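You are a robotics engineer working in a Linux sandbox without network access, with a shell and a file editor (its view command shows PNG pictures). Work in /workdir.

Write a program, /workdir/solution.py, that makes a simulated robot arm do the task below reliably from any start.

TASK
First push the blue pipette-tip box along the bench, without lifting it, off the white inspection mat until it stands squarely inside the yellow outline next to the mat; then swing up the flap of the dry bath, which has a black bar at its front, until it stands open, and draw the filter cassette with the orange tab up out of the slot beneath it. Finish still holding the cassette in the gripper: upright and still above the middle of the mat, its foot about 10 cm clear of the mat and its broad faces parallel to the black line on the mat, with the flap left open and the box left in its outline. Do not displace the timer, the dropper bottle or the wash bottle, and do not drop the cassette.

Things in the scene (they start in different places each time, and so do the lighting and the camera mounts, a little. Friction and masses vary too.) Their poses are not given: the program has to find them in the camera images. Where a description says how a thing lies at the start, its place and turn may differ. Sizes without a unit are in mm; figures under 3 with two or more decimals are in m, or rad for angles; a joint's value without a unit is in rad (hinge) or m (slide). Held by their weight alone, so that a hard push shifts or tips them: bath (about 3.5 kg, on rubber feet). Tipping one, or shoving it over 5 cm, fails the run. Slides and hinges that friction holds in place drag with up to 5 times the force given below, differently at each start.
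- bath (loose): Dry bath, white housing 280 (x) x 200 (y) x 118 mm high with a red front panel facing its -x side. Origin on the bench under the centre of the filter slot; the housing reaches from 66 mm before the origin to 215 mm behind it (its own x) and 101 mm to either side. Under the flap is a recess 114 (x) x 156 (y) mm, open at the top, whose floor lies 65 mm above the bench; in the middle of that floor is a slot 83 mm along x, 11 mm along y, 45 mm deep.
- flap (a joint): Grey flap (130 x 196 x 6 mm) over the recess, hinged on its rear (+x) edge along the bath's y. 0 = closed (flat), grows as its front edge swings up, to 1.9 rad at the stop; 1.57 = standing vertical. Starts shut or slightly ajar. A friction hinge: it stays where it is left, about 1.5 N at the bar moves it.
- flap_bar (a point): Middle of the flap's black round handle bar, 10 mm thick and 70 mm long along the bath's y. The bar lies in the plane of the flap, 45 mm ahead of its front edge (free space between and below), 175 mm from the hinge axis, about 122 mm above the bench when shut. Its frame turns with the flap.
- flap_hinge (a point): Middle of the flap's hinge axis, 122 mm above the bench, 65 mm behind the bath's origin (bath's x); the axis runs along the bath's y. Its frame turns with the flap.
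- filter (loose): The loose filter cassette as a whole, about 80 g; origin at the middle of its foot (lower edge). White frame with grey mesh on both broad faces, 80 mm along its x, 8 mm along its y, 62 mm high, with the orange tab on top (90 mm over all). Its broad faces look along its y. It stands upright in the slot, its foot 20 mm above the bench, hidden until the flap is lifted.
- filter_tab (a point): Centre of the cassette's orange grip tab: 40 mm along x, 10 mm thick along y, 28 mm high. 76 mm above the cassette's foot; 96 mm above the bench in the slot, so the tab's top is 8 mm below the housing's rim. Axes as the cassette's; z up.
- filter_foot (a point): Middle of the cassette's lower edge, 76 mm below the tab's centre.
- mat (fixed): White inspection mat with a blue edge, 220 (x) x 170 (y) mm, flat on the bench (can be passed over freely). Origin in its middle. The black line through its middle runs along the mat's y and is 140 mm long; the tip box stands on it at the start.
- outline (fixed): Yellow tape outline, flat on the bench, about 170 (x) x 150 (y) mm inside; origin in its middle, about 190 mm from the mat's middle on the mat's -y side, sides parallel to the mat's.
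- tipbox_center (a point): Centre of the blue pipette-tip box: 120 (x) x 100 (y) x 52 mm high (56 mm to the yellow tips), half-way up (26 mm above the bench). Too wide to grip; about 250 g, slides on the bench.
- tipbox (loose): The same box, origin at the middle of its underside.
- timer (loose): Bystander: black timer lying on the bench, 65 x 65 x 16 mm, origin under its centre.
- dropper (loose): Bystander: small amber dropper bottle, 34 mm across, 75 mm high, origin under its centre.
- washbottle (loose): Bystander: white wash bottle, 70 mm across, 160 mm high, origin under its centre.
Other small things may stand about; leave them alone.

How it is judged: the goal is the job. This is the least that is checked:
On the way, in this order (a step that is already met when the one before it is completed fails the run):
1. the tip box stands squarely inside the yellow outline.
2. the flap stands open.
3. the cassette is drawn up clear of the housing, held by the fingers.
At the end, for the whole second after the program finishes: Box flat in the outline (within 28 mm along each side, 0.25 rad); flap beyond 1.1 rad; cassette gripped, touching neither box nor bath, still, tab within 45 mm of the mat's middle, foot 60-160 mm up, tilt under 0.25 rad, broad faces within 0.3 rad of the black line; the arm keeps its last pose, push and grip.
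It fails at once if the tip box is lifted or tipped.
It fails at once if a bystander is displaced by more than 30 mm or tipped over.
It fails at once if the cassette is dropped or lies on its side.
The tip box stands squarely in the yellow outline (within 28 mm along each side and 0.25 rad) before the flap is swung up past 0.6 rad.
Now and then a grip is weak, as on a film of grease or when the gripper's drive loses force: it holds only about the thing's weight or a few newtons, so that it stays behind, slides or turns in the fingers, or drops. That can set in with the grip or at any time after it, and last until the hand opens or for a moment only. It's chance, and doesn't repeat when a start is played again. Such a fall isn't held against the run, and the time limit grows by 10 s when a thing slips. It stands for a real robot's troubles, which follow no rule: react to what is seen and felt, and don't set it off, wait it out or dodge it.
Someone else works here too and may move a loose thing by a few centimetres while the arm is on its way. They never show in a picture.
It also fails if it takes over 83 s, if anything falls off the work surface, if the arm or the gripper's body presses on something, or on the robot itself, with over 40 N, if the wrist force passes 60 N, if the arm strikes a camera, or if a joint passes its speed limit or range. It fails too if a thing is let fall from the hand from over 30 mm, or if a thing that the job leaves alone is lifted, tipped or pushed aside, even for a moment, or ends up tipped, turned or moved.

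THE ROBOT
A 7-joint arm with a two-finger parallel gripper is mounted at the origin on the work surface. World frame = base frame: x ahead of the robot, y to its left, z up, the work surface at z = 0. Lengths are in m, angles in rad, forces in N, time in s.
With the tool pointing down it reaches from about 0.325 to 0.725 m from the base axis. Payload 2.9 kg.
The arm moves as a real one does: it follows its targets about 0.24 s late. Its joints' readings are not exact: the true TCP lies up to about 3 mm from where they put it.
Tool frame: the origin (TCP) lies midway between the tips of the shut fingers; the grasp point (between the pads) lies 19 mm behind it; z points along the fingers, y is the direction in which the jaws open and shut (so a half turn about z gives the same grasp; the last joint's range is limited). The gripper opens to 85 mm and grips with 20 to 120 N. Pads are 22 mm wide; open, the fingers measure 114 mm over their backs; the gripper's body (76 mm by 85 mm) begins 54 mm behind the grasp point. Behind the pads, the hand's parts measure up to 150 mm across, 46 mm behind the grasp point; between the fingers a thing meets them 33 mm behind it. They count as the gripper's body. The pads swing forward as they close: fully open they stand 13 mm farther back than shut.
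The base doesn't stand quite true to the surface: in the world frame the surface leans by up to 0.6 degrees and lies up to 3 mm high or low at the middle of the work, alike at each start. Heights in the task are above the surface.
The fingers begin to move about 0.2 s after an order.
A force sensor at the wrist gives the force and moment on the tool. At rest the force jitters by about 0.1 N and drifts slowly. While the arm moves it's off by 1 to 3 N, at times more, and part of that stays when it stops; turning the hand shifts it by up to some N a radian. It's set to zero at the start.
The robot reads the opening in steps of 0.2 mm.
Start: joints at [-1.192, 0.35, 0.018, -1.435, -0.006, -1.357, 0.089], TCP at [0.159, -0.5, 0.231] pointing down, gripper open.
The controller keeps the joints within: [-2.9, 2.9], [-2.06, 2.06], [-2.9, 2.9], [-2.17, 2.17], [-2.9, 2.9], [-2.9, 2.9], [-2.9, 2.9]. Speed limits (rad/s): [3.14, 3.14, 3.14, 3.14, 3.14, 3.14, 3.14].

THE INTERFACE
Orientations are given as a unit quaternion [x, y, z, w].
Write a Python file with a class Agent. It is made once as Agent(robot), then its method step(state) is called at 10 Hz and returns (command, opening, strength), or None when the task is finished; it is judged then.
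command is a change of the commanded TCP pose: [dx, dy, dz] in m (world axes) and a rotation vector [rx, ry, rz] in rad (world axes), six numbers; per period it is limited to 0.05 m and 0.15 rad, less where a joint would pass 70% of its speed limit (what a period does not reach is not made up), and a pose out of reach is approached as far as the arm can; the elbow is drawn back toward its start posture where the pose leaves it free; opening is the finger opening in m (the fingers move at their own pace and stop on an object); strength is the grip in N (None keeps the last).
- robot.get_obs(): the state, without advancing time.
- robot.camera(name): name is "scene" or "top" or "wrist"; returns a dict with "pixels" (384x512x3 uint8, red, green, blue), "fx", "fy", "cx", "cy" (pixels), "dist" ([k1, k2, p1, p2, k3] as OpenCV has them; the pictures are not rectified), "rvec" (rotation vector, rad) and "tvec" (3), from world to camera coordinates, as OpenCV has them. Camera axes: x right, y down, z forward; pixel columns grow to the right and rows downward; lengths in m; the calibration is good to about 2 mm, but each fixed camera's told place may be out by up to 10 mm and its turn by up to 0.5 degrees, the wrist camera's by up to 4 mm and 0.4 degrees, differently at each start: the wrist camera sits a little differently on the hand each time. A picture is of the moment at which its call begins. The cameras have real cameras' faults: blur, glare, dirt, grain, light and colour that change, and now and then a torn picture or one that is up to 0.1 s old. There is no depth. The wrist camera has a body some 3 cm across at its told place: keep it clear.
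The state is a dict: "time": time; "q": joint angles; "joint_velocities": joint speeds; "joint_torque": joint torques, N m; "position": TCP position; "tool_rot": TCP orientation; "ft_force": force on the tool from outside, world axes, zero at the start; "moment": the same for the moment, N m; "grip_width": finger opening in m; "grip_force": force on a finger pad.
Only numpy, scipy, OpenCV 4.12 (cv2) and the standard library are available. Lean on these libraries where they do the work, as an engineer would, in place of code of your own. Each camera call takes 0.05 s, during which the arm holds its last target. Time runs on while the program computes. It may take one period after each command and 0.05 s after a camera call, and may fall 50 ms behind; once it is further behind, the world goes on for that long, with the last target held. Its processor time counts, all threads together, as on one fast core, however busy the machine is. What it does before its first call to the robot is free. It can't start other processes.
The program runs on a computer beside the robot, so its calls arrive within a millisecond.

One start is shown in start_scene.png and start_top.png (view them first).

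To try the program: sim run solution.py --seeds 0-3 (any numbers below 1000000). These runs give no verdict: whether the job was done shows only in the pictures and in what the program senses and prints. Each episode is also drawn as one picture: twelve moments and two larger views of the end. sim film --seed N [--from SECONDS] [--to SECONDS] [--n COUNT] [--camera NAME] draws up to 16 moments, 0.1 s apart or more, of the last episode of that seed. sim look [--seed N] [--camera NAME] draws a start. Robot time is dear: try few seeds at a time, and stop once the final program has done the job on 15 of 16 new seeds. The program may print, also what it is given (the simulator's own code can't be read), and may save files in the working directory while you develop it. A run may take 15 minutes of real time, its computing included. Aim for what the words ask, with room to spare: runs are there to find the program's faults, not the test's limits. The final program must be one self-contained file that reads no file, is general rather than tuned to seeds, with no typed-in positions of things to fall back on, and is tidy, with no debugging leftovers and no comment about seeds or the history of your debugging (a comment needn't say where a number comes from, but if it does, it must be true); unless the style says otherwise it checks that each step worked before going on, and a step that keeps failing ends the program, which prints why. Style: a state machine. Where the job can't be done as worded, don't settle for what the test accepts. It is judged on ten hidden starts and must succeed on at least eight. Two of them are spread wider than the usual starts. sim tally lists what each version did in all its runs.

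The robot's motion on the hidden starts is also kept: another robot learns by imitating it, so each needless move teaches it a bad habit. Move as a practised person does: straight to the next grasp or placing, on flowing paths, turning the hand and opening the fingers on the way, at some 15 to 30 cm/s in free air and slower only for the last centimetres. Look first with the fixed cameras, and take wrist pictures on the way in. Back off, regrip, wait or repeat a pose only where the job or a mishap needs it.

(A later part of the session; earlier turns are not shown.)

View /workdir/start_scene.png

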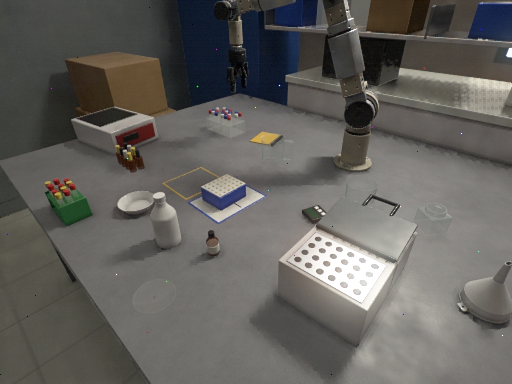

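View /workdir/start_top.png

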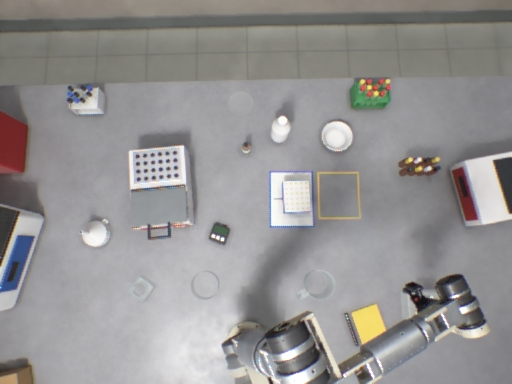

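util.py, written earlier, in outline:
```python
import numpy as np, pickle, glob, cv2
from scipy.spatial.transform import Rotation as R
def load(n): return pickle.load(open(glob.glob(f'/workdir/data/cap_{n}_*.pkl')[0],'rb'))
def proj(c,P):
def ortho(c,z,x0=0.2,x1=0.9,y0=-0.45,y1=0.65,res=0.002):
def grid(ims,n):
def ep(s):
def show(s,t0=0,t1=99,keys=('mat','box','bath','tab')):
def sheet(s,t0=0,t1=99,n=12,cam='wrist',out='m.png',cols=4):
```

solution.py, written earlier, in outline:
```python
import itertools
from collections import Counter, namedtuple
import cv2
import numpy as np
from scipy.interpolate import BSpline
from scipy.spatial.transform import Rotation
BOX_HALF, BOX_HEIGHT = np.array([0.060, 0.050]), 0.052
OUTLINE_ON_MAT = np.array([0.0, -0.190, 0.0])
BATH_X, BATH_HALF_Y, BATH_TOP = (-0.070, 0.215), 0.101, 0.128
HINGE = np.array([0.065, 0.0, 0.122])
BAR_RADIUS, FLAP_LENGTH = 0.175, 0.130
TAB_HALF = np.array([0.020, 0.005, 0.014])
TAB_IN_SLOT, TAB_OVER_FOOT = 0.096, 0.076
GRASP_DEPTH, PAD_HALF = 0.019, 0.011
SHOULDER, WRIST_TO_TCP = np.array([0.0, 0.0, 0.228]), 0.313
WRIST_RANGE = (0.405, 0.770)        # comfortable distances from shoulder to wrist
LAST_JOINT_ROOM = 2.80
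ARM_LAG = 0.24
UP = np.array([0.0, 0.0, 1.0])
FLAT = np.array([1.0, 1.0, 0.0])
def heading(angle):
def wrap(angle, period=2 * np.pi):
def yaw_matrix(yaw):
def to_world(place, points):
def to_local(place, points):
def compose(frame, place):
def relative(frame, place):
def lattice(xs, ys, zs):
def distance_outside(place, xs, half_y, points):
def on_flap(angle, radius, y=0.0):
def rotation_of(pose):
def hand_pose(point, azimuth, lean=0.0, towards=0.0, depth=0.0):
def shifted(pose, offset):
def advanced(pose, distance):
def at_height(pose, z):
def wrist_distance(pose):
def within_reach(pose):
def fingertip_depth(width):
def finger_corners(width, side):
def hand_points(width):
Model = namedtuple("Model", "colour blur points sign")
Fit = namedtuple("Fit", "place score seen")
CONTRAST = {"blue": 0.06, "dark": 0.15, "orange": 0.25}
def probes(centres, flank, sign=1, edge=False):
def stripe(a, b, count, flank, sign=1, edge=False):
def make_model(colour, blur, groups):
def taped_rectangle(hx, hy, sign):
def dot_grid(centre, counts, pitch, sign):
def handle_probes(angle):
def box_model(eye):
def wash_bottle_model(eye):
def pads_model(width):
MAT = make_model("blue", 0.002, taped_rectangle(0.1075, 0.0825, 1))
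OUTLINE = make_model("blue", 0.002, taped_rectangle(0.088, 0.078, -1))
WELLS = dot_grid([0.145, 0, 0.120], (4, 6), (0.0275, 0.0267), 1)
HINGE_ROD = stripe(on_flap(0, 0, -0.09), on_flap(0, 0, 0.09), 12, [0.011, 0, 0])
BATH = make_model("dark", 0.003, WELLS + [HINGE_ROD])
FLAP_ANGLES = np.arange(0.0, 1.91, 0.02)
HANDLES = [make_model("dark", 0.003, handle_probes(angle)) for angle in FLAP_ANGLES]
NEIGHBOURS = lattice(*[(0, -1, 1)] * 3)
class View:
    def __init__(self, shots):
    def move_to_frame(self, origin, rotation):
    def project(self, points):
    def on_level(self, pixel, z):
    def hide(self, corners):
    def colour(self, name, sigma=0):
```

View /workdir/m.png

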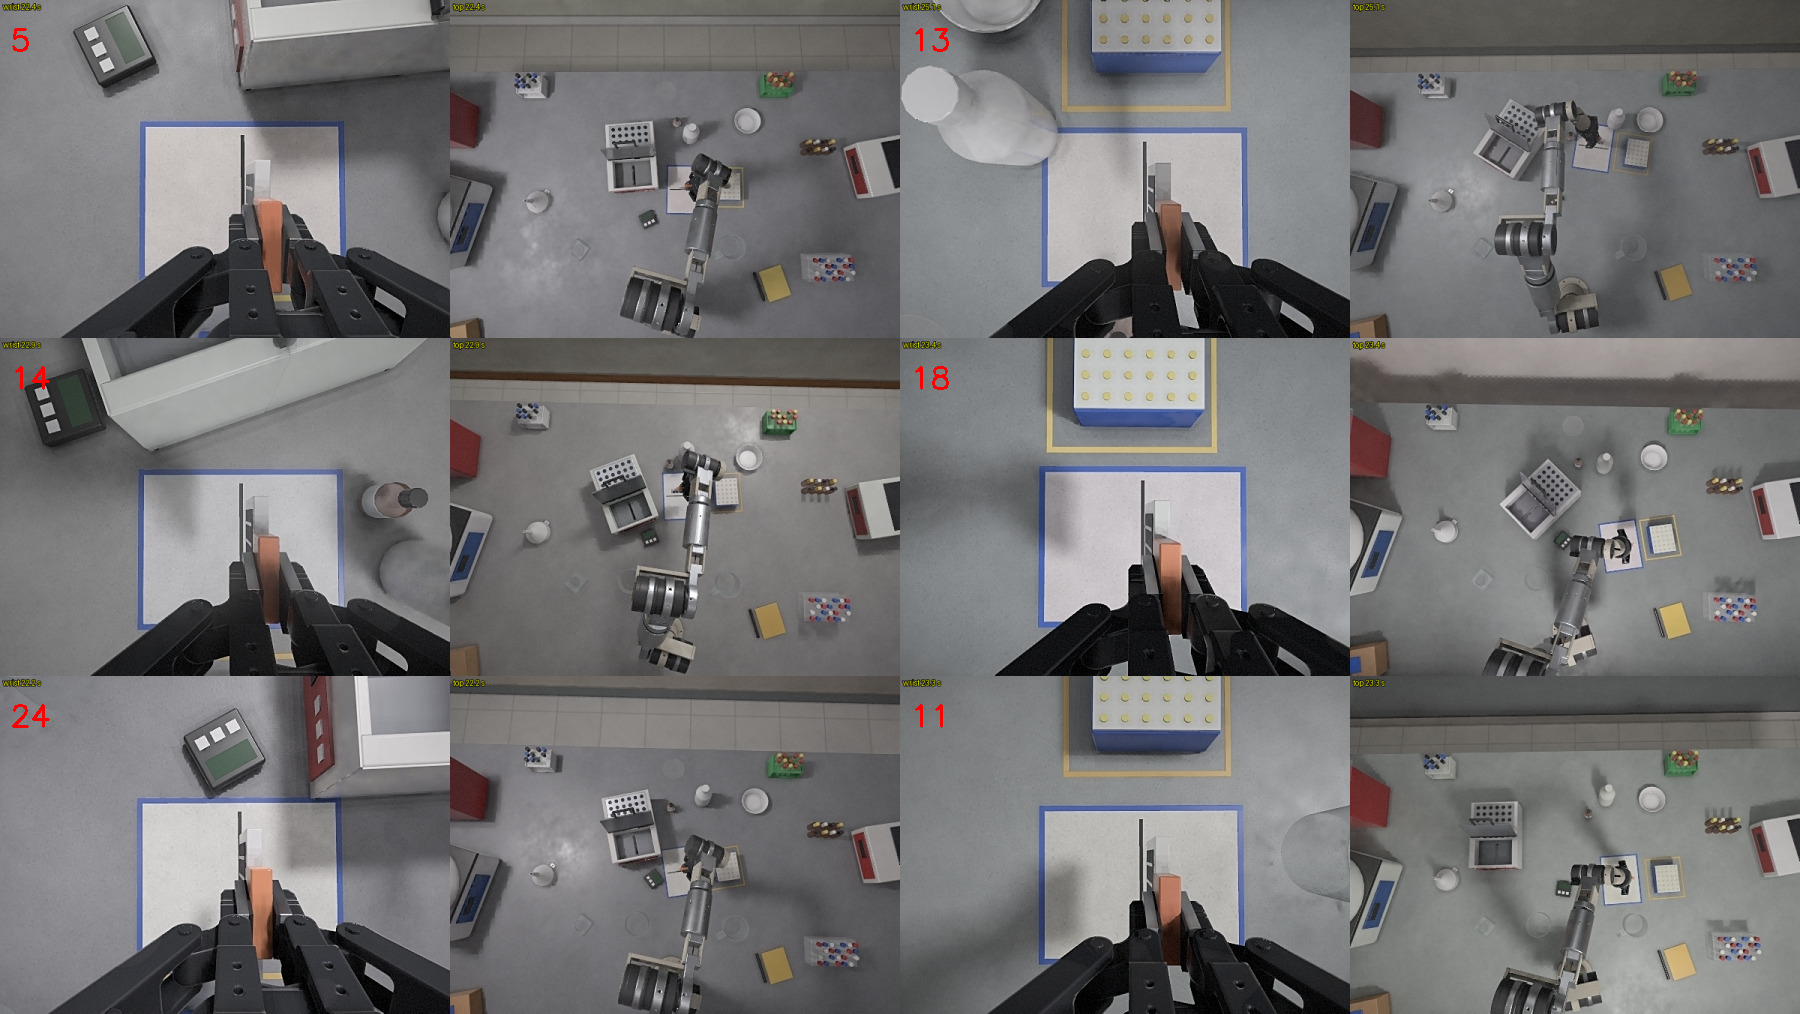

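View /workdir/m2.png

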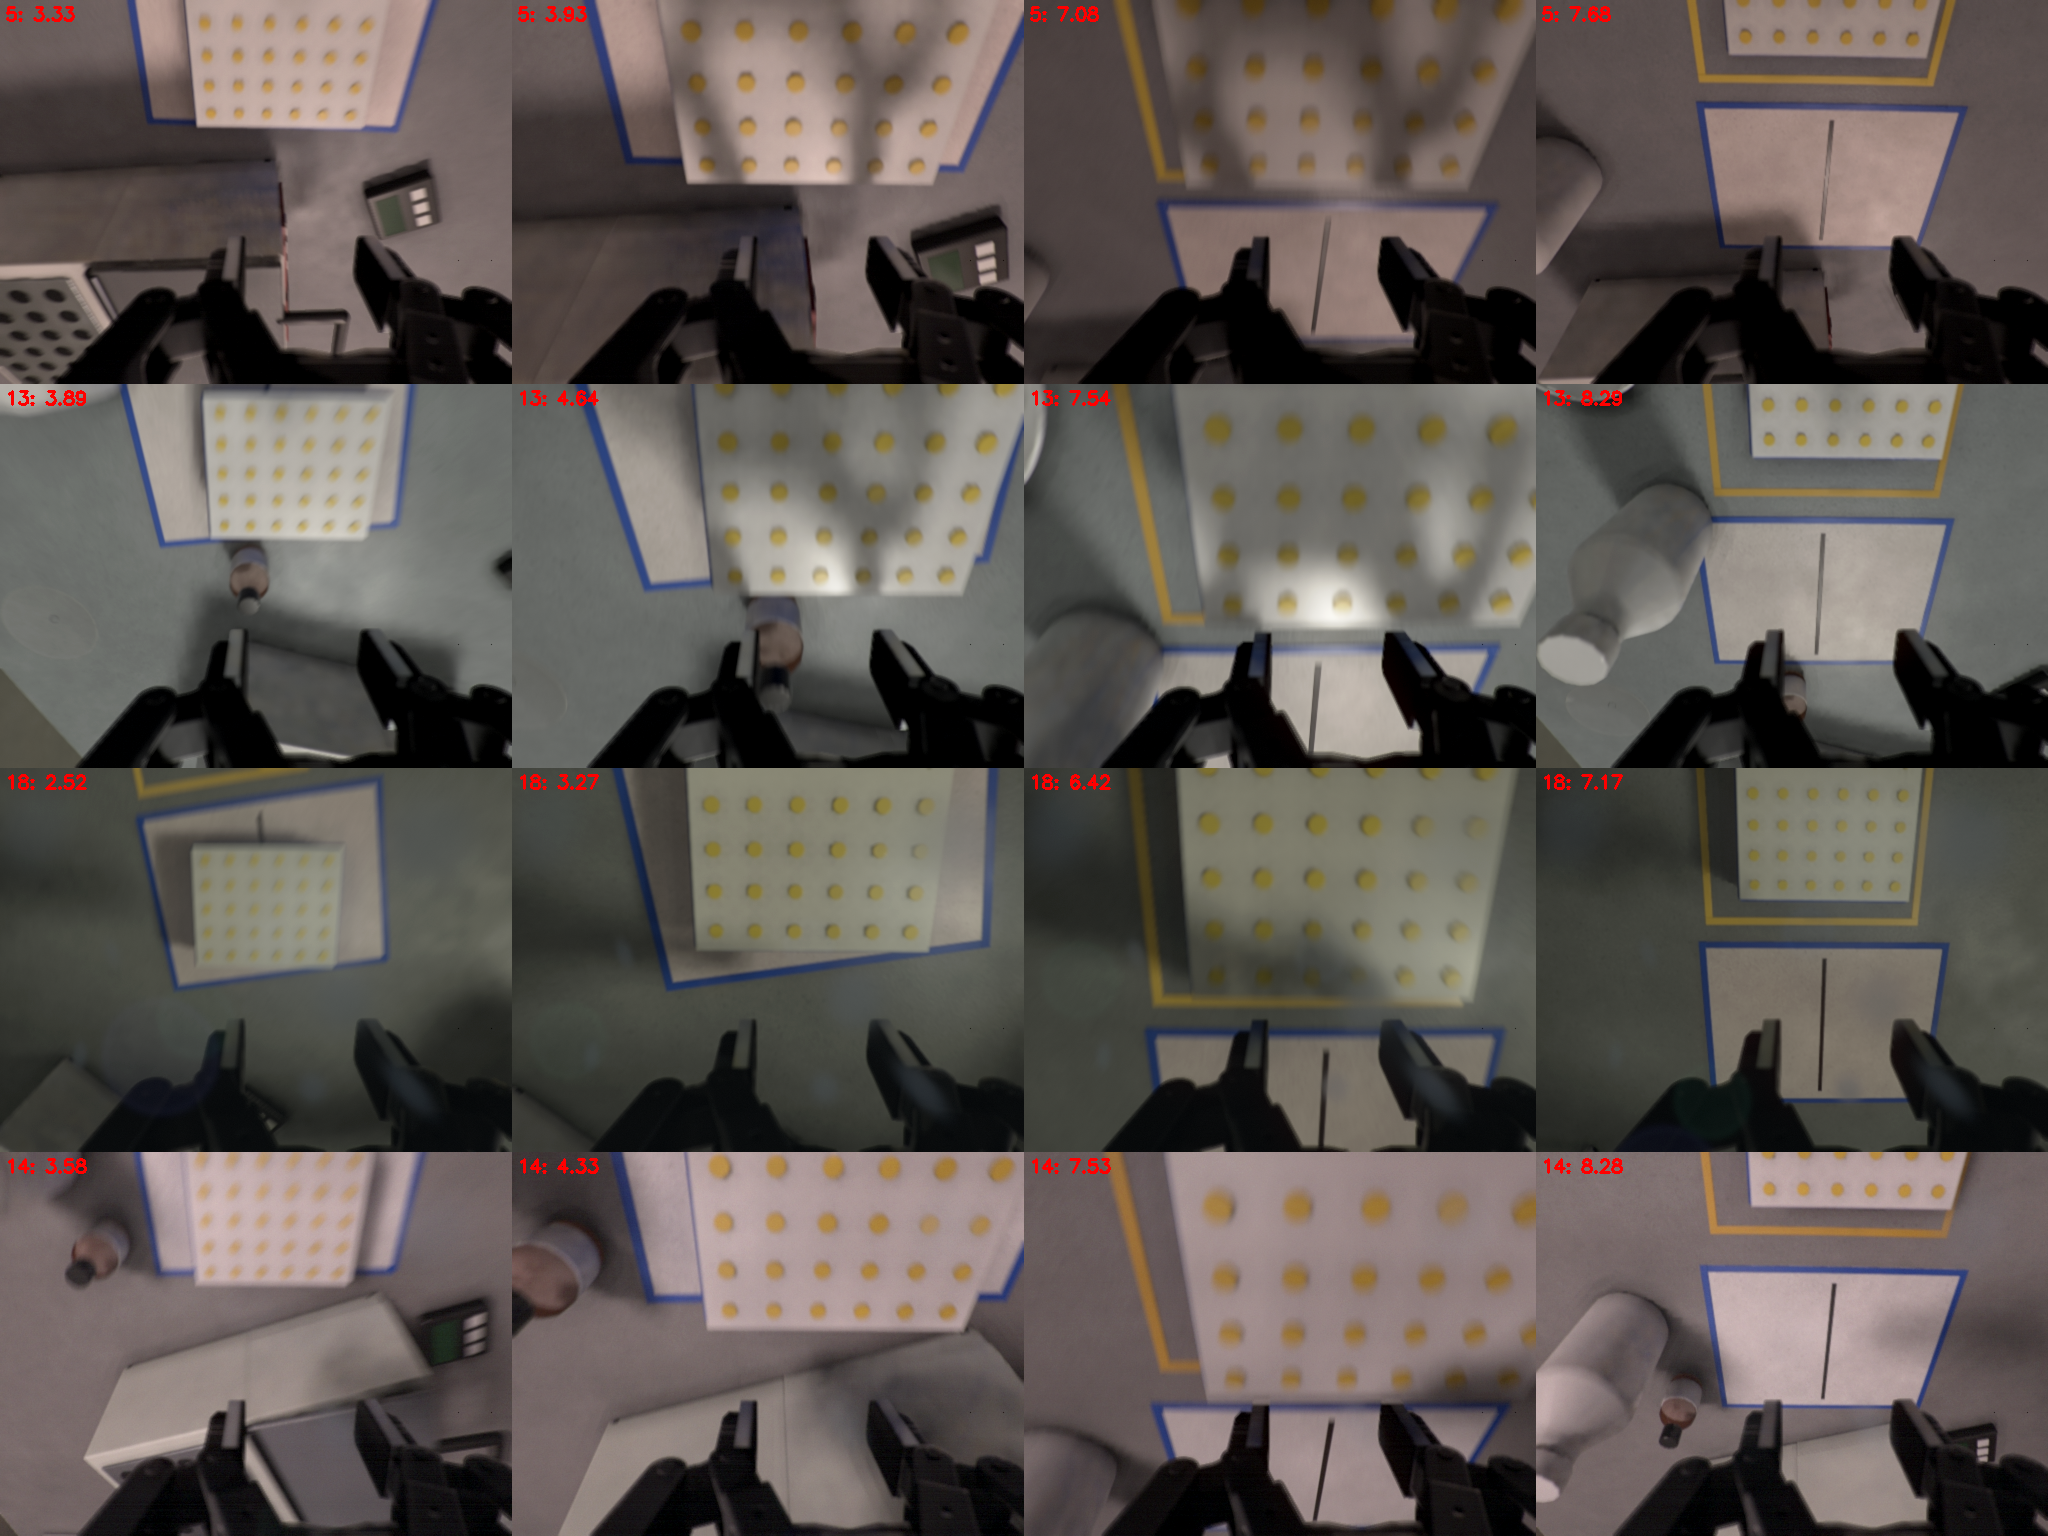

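```bash
cd /workdir; cat > t4.py <<'E'
from util import *
from solution import *
def wv(st,c,co):
    v=View([c]); r=R.from_quat(st['tool_rot']); p=st['position']; v.eye+=r.apply([0,co,0])
    for side in (1,-1): v.hide(r.apply(finger_corners(st['grip_width'],side))+p)
    v.hide(r.apply(lattice((0.0, 0.012), (-0.10, 0.08), (-0.045, -0.070))) + p)
    return v
if __name__=='__main__':
  ims=[]
  for s in [0,5,13,14,18,24,11]:
    L,P=ep(s); co=L[-1]['co']; print('seed',s)
    pb=None
    for l in L:
        if l['bath'] and l['bath'][1]!=pb: pb=l['bath'][1]; print('  bath',round(l['st']['time'],2),l['st']['position'],l['bath'])
    H=[p for p in P if p[0]=='wrist' and p[1]['grip_force']>30]
    F=[]
    for _,st,c in H:
        v=wv(st,c,co); g=st['position']-R.from_quat(st['tool_rot']).apply(UP)*.019
        a,cen,m=v.find_tab(g,0.05); ys,xs=np.nonzero(m); F.append([a,*cen,np.percentile(ys,1),np.percentile(ys,99)])
    print(np.array(F).T.round().astype(int))
    for i in (0,5,10,-1):
        _,st,c=H[i]; v=wv(st,c,co); g=st['position']-R.from_quat(st['tool_rot']).apply(UP)*.019
        m=v.find_tab(g,0.05)[2]; im=cv2.resize(v.pixels[160:,240:380,::-1],None,fx=2,fy=2); cs,_=cv2.findContours(cv2.resize(m[160:,240:380].astype(np.uint8),None,fx=2,fy=2),0,1); cv2.drawContours(im,cs,-1,(0,255,0),1); ims.append(im)
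  cv2.imwrite('m.png',grid(ims,7))
E
python3 t4.py
```

View /workdir/m.png

```text
seed 0
  bath 0.0 [ 0.16  -0.498  0.228] (array([ 0.601,  0.209, -0.443]), 0)
  bath 9.27 [0.498 0.18  0.255] (array([ 0.594,  0.212, -0.444]), 1)
  bath 9.42 [0.496 0.214 0.248] (array([ 0.594,  0.212, -0.443]), 2)
  bath 9.57 [0.494 0.244 0.233] (array([ 0.593,  0.212, -0.443]), 3)
  bath 9.72 [0.495 0.259 0.213] (array([ 0.593,  0.211, -0.443]), 4)
  bath 9.87 [0.495 0.264 0.189] (array([ 0.593,  0.212, -0.439]), 5)
[[2491 2411 2501 2474 2609 2567 2717 2720 2781 2810 2821 2770 2839 2832 2863 2816 2788 2664 2631 2580]
 [ 310  310  310  310  310  310  311  311  310  310  310  311  310  310  311  311  311  311  311  310]
 [ 281  280  280  280  281  280  281  282  281  281  281  283  282  283  283  283  284  284  284  284]
 [ 233  233  233  233  233  233  233  233  233  234  233  233  233  233  233  233  234  234  234  234]
 [ 339  339  339  338  338  338  338  337  337  337  337  337  337  337  337  337  337  337  337  337]]
seed 5
  bath 0.0 [ 0.16  -0.498  0.228] (array([0.512, 0.148, 0.072]), 0)
  bath 9.08 [0.437 0.005 0.249] (array([0.514, 0.144, 0.086]), 1)
  bath 9.23 [0.429 0.04  0.249] (array([0.513, 0.144, 0.07 ]), 2)
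  bath 9.38 [0.422 0.075 0.246] (array([0.512, 0.144, 0.076]), 3)
  bath 9.53 [0.414 0.107 0.238] (array([0.511, 0.145, 0.082]), 4)
  bath 9.68 [0.408 0.128 0.223] (array([0.511, 0.146, 0.087]), 5)
  bath 9.83 [0.405 0.139 0.199] (array([0.51 , 0.148, 0.105]), 6)
  bath 9.98 [0.403 0.143 0.176] (array([0.51 , 0.148, 0.108]), 7)
[[1356 1357 1327 1318 1381 1457 1459 1486 1486 1481 1515 1557 1616 1652 1704 1842 1940 2124 2435 2669]
 [ 308  308  308  308  308  308  308  308  308  308  309  309  309  309  309  310  310  310  311  311]
 [ 249  249  248  248  249  250  250  250  250  250  250  251  252  253  254  256  259  263  269  273]
 [ 229  229  228  229  229  229  229  229  229  229  229  229  229  229  229  228  228  229  229  229]
 [ 271  271  269  269  272  275  273  273  273  274  275  278  282  286  289  296  303  315  331  335]]
seed 13
  bath 0.0 [ 0.16  -0.498  0.228] (array([ 0.618,  0.296, -0.563]), 0)
  bath 11.09 [0.553 0.179 0.268] (array([ 0.604,  0.29 , -0.568]), 1)
  bath 11.24 [0.545 0.204 0.269] (array([ 0.605,  0.289, -0.568]), 2)
  bath 11.39 [0.538 0.227 0.267] (array([ 0.605,  0.289, -0.571]), 3)
  bath 11.54 [0.534 0.244 0.265] (array([ 0.605,  0.289, -0.577]), 4)
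  bath 11.69 [0.53  0.262 0.263] (array([ 0.605,  0.29 , -0.575]), 5)
  bath 11.84 [0.525 0.283 0.26 ] (array([ 0.605,  0.29 , -0.571]), 6)
  bath 11.99 [0.52  0.305 0.256] (array([ 0.604,  0.29 , -0.57 ]), 7)
  bath 12.14 [0.515 0.326 0.248] (array([ 0.604,  0.291, -0.564]), 8)
  bath 12.29 [0.511 0.346 0.233] (array([ 0.603,  0.29 , -0.583]), 9)
  bath 12.44 [0.51  0.351 0.207] (array([ 0.602,  0.289, -0.597]), 10)
  bath 12.59 [0.512 0.349 0.186] (array([ 0.602,  0.289, -0.595]), 11)
[[1360 1348 1356 1336 1389 1409 1515 1469 1486 1460 1426 1107 1170 2017 2103 2116 2084 2043 1976 1802 1837 1837]
 [ 310  310  310  310  310  310  310  310  310  310  310  309  309  311  311  311  311  311  311  310  310  310]
 [ 254  254  254  254  255  256  257  257  257  258  258  255  257  279  280  279  279  278  277  276  276  277]
 [ 233  233  233  233  233  233  233  233  233  234  234  234  235  235  235  235  235  235  234  234  234  234]
 [ 279  279  279  279  281  283  285  284  286  288  287  280  284  333  332  332  332  331  331  331  331  332]]
seed 14
  bath 0.0 [ 0.16  -0.498  0.228] (array([0.504, 0.166, 0.399]), 0)
  bath 10.03 [0.464 0.055 0.256] (array([0.508, 0.163, 0.376]), 1)
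  bath 10.47 [0.411 0.125 0.219] (array([0.506, 0.163, 0.375]), 2)
  bath 10.62 [0.407 0.132 0.196] (array([0.505, 0.161, 0.359]), 3)
  bath 10.78 [0.406 0.133 0.175] (array([0.505, 0.161, 0.358]), 4)
[[2533 2540 2150 2237 2297 2192 2366 2349 2320 2264 2198 2003 1386 1904 1777 1128 1150 1557]
 [ 310  310  308  308  308  308  308  308  308  308  308  308  306  307  307  306  306  306]
 [ 278  277  269  270  271  268  270  269  270  272  271  270  255  270  269  250  251  265]
 [ 231  231  227  227  227  227  226  226  226  227  227  227  227  227  227  227  227  227]
 [ 334  333  324  325  326  325  325  324  325  326  324  325  288  325  325  278  279  324]]
seed 18
  bath 0.0 [ 0.16  -0.498  0.228] (array([ 0.501,  0.192, -0.763]), 0)
  bath 9.57 [0.409 0.084 0.256] (array([ 0.499,  0.19 , -0.779]), 1)
  bath 9.72 [0.41  0.108 0.254] (array([ 0.498,  0.19 , -0.788]), 2)
  bath 9.88 [0.413 0.126 0.251] (array([ 0.498,  0.19 , -0.785]), 3)
  bath 10.03 [0.416 0.151 0.249] (array([ 0.497,  0.19 , -0.78 ]), 4)
  bath 10.18 [0.417 0.18  0.246] (array([ 0.497,  0.19 , -0.778]), 5)
  bath 10.32 [0.418 0.206 0.242] (array([ 0.497,  0.19 , -0.774]), 6)
  bath 10.47 [0.418 0.232 0.236] (array([ 0.496,  0.19 , -0.774]), 7)
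  bath 10.62 [0.419 0.254 0.223] (array([ 0.496,  0.189, -0.778]), 8)
  bath 10.78 [0.42  0.269 0.203] (array([ 0.497,  0.189, -0.778]), 9)
[[1480 1495 1491 1431 1458 1329 1131 1495 1523 1532 1502 1505 1537 1556 1602 1593 1570 1358 1307 1038 1054 1046]
 [ 308  309  308  308  308  308  307  308  308  308  308  308  308  308  308  308  308  308  308  308  308  308]
 [ 265  265  265  265  266  265  264  266  266  266  266  266  267  267  266  265  265  261  261  260  260  260]
 [ 235  235  235  236  236  237  238  236  236  236  236  236  236  236  236  236  235  236  236  236  237  237]
 [ 298  298  298  295  298  295  292  298  299  300  298  298  299  300  300  298  298  288  286  284  284  284]]
seed 24
  bath 0.0 [ 0.16  -0.498  0.228] (array([0.537, 0.179, 0.229]), 0)
  bath 9.57 [0.442 0.127 0.238] (array([0.545, 0.164, 0.232]), 1)
  bath 9.72 [0.442 0.139 0.214] (array([0.545, 0.163, 0.228]), 2)
  bath 9.87 [0.442 0.143 0.191] (array([0.544, 0.163, 0.227]), 3)
[[1917 1906 1833 1685 1885 1782 1566 1513 1921 2519 2610 2658 2660 2803 2894 2928 2905 2905 2903 2875 2789]
 [ 300  300  300  301  300  301  301  301  300  300  300  299  300  299  299  299  300  300  299  299  299]
 [ 255  255  256  258  256  272  274  279  275  269  269  270  271  271  271  272  272  273  272  271  271]
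 [ 220  220  220  220  220  220  220  236  234  223  223  224  224  224  223  223  223  223  223  222  223]
 [ 295  295  295  294  295  322  322  322  322  321  322  322  323  324  325  325  325  325  324  324  325]]
seed 11
  bath 0.0 [ 0.16  -0.498  0.228] (array([0.513, 0.327, 0.024]), 0)
  bath 9.59 [0.414 0.302 0.25 ] (array([0.519, 0.339, 0.004]), 1)
  bath 9.74 [0.412 0.329 0.231] (array([0.517, 0.339, 0.007]), 2)
  bath 9.89 [0.413 0.34  0.209] (array([0.516, 0.339, 0.008]), 3)
  bath 10.04 [0.414 0.339 0.187] (array([0.515, 0.34 , 0.026]), 4)
[[2520 2523 2531 2528 2443 2499 2489 2513 2582 2546 2559 2484 2482 2405 2306 2212 2158 2076 1815 1601 1545 1507 1559 1581 1525 1506 1551 1574]
 [ 308  308  308  308  308  307  308  308  308  308  308  308  308  308  308  309  309  309  308  308  308  308  308  308  307  308  308  307]
 [ 278  277  278  278  277  276  277  277  275  277  277  278  277  276  274  272  271  268  261  257  256  255  256  256  255  256  256  256]
 [ 230  230  230  230  230  230  230  230  230  231  230  230  230  230  229  229  229  229  229  229  229  229  229  229  229  229  229  229]
 [ 333  333  333  333  333  331  331  331  331  332  331  331  331  331  331  331  331  331  303  292  287  282  284  284  282  283  285  286]]
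```

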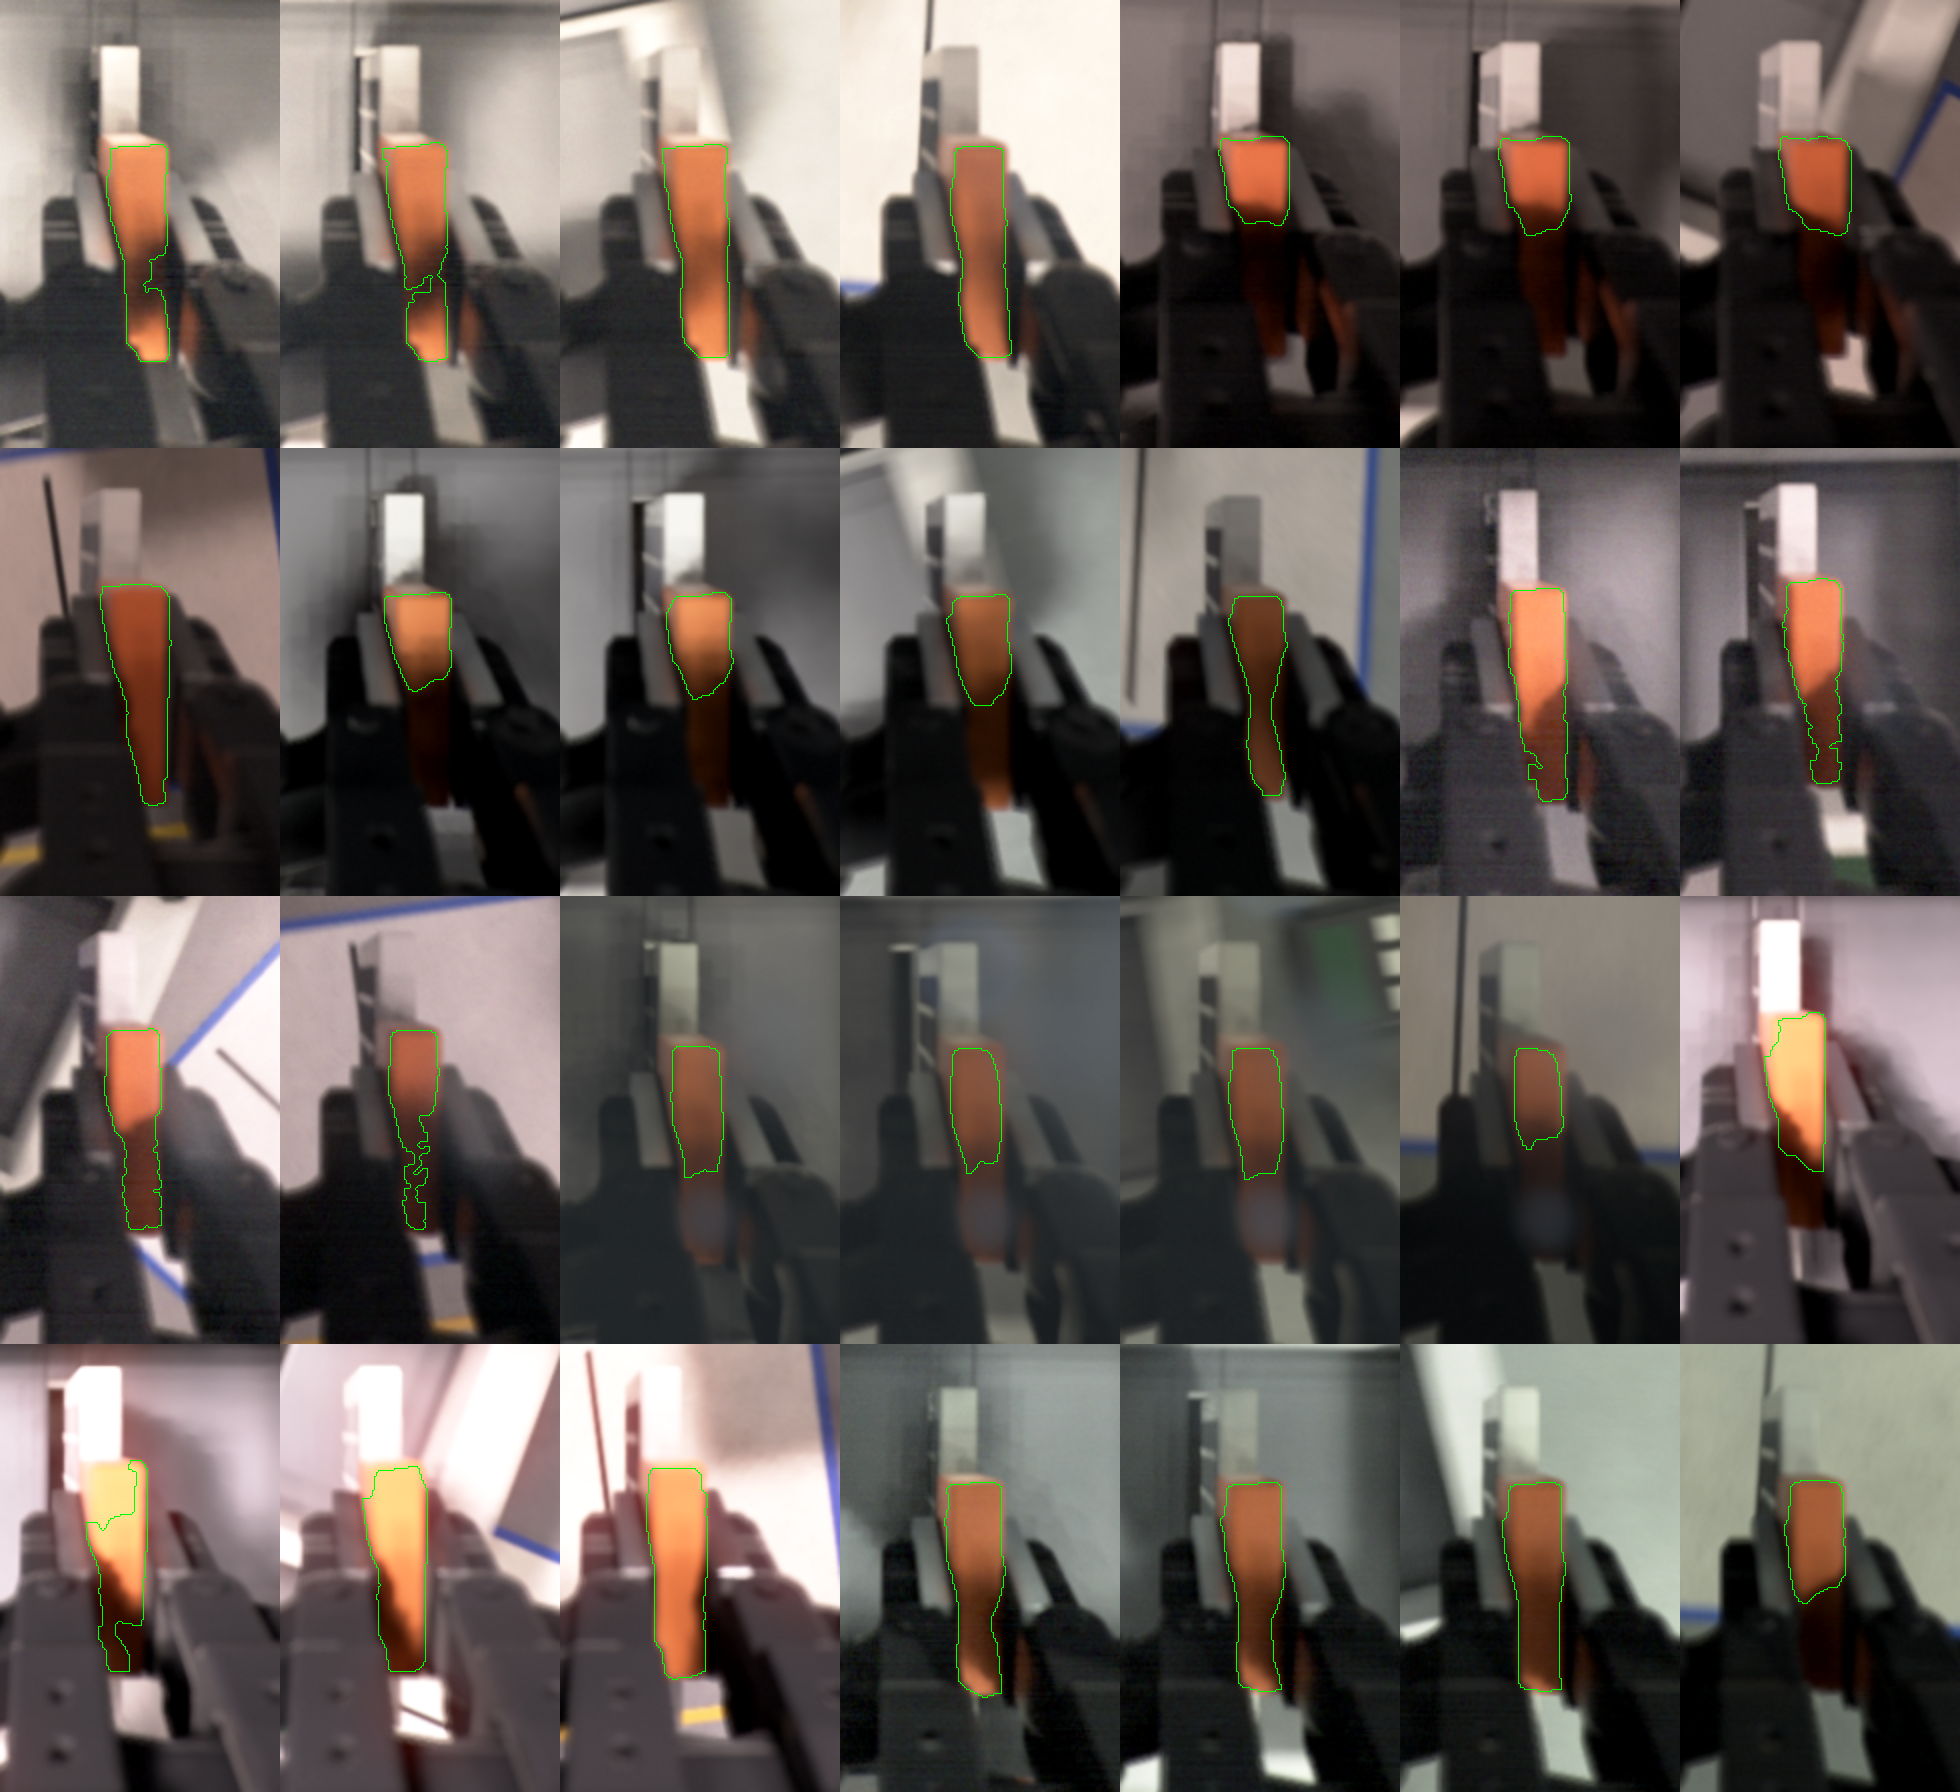

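```bash
cd /workdir; python3 -c "
from t4 import *
show(14,17.4,19.3,())
for f in sorted(glob.glob('/tmp/cap_*.pkl')):
    d=pickle.load(open(f,'rb')); v=View(d['wrist'][:1]); st=d['st']; v.move_to_frame(st['position'],R.from_quat(st['tool_rot']))
    fit=v.fit(pads_model(st['grip_width']),np.zeros(3),0.007,0,0.001); print(fit.place*1e3,round(float(fit.score),2))
ims=[]
for s in [0,5,13,14,18,24,11]:
    L,P=ep(s); _,st,c=P[0]; v=View([c]); v.move_to_frame(st['position'],R.from_quat(st['tool_rot']))
    fit=v.fit(pads_model(st['grip_width']),np.zeros(3),0.007,0,0.001); print(s,fit.place*1e3,round(float(fit.score),2))
    b=[l for l in L if l['bath'][1]>=2][0]['bath'][0]
    for _,st,c in P:
        if _=='wrist' and abs(st['grip_width']-.04)<.002 and st['position'][2]>.2:
            v=wv(st,c,L[-1]['co']); e=v.flap_evidence(b,1.0,1.9); print('    z %.3f flap %.2f %.2f'%(st['position'][2],FLAP_ANGLES[e.argmax()],e.max()))
"
```

```text
17.48 [0.51  0.159 0.08  0.358] [0.51  0.159 0.097] F [ 0.6  0.3 -0.1] w 40.0 0
17.57 [0.51  0.159 0.08  0.358] [0.51  0.159 0.088] F [-0.1 -0.4 -0.4] w 40.0 0
17.68 [0.51  0.159 0.08  0.358] [0.509 0.158 0.082] F [ 0.6  0.3 -0.2] w 40.0 0
17.77 [0.51  0.159 0.08  0.358] [0.509 0.158 0.079] F [ 0.3  0.7 -0.3] w 26.8 0
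17.88 [0.51  0.159 0.08  0.358] [0.509 0.158 0.078] F [0.1 0.2 0. ] w 11.7 0
17.98 [0.51  0.159 0.08  0.358] [0.509 0.16  0.078] F [ 1.  -1.7  5.1] w 9.3 51
18.07 [0.51  0.159 0.085 0.358] [0.509 0.16  0.078] F [0.5 0.3 9. ] w 9.3 51
18.23 [0.51  0.159 0.104 0.358] [0.509 0.16  0.078] F [0.5 0.3 9.5] w 9.3 52
18.38 [0.51  0.159 0.134 0.358] [0.506 0.159 0.077] F [ 0.4  0.1 -1. ] w 9.9 8
18.52 [0.51  0.159 0.167 0.358] [0.506 0.159 0.086] F [ 0.6  0.6 -2.2] w 8.9 54
18.68 [0.51  0.158 0.199 0.37 ] [0.508 0.159 0.109] F [ 0.2  0.3 -1.4] w 8.9 54
18.82 [0.516 0.143 0.214 0.46 ] [0.508 0.16  0.138] F [ 0.8  0.6 -1. ] w 8.9 54
18.98 [0.522 0.125 0.218 0.564] [0.509 0.16  0.169] F [ 0.1 -0.3 -0.7] w 8.9 54
19.12 [0.528 0.108 0.217 0.668] [0.512 0.151 0.192] F [ 0.2 -0.5 -0.1] w 8.9 54
19.27 [0.534 0.091 0.215 0.773] [0.516 0.137 0.205] F [ 1.1 -0.9 -1.3] w 8.9 54
[-2.35  1.58  0.  ] 0.86
[-1.7 -2.3  0. ] 0.85
[-0.47  2.55  0.  ] 0.86
[-2.83  1.25  0.  ] 0.89
[0.   0.22 0.  ] 0.85
[-1.8  -2.35  0.  ] 0.81
[0.15 0.58 0.  ] 0.86
[-2.18  0.7   0.  ] 0.78
[3.15 0.93 0.  ] 0.87
[ 2.77 -1.08  0.  ] 0.79
[0.4  1.77 0.  ] 0.79
[-1.27 -1.    0.  ] 0.68
[-0.45 -0.63  0.  ] 0.87
[-0.4  2.   0. ] 0.84
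0 [-2.63  1.73  0.  ] 0.86
    z 0.326 flap 1.68 0.21
    z 0.312 flap 1.70 0.37
    z 0.295 flap 1.70 0.39
    z 0.276 flap 1.68 0.25
    z 0.249 flap 1.68 0.31
    z 0.217 flap 1.66 0.18
5 [3.18 1.   0.  ] 0.87
    z 0.327 flap 1.12 0.31
    z 0.313 flap 1.10 0.15
    z 0.296 flap 0.00 0.00
    z 0.276 flap 0.00 0.00
    z 0.258 flap 1.62 0.03
    z 0.234 flap 0.00 0.00
    z 0.204 flap 1.12 0.05
13 [-0.5   2.62  0.  ] 0.86
    z 0.320 flap 1.72 0.70
    z 0.307 flap 1.72 0.77
    z 0.291 flap 1.72 0.72
    z 0.273 flap 1.70 0.42
    z 0.246 flap 1.70 0.37
    z 0.215 flap 1.70 0.09
14 [-1.9   1.25  0.  ] 0.83
    z 0.325 flap 1.72 0.71
    z 0.311 flap 1.70 0.74
    z 0.295 flap 1.70 0.76
    z 0.275 flap 1.70 0.61
    z 0.247 flap 1.68 0.40
    z 0.216 flap 1.66 0.20
18 [-1.78  1.23  0.  ] 0.72
    z 0.324 flap 1.72 0.46
    z 0.312 flap 1.72 0.49
    z 0.298 flap 1.72 0.55
    z 0.275 flap 1.74 0.23
    z 0.247 flap 1.72 0.15
    z 0.215 flap 1.54 0.04
24 [ 5.   -3.23  0.  ] 0.82
    z 0.325 flap 1.74 0.21
    z 0.311 flap 1.74 0.17
    z 0.295 flap 1.74 0.17
    z 0.275 flap 1.00 0.03
    z 0.254 flap 0.00 0.00
    z 0.227 flap 1.32 0.11
11 [-2.83  1.43  0.  ] 0.89
    z 0.324 flap 1.70 0.51
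    z 0.310 flap 1.70 0.59
    z 0.294 flap 1.70 0.50
    z 0.274 flap 1.68 0.44
    z 0.248 flap 1.68 0.31
    z 0.217 flap 1.68 0.23
```

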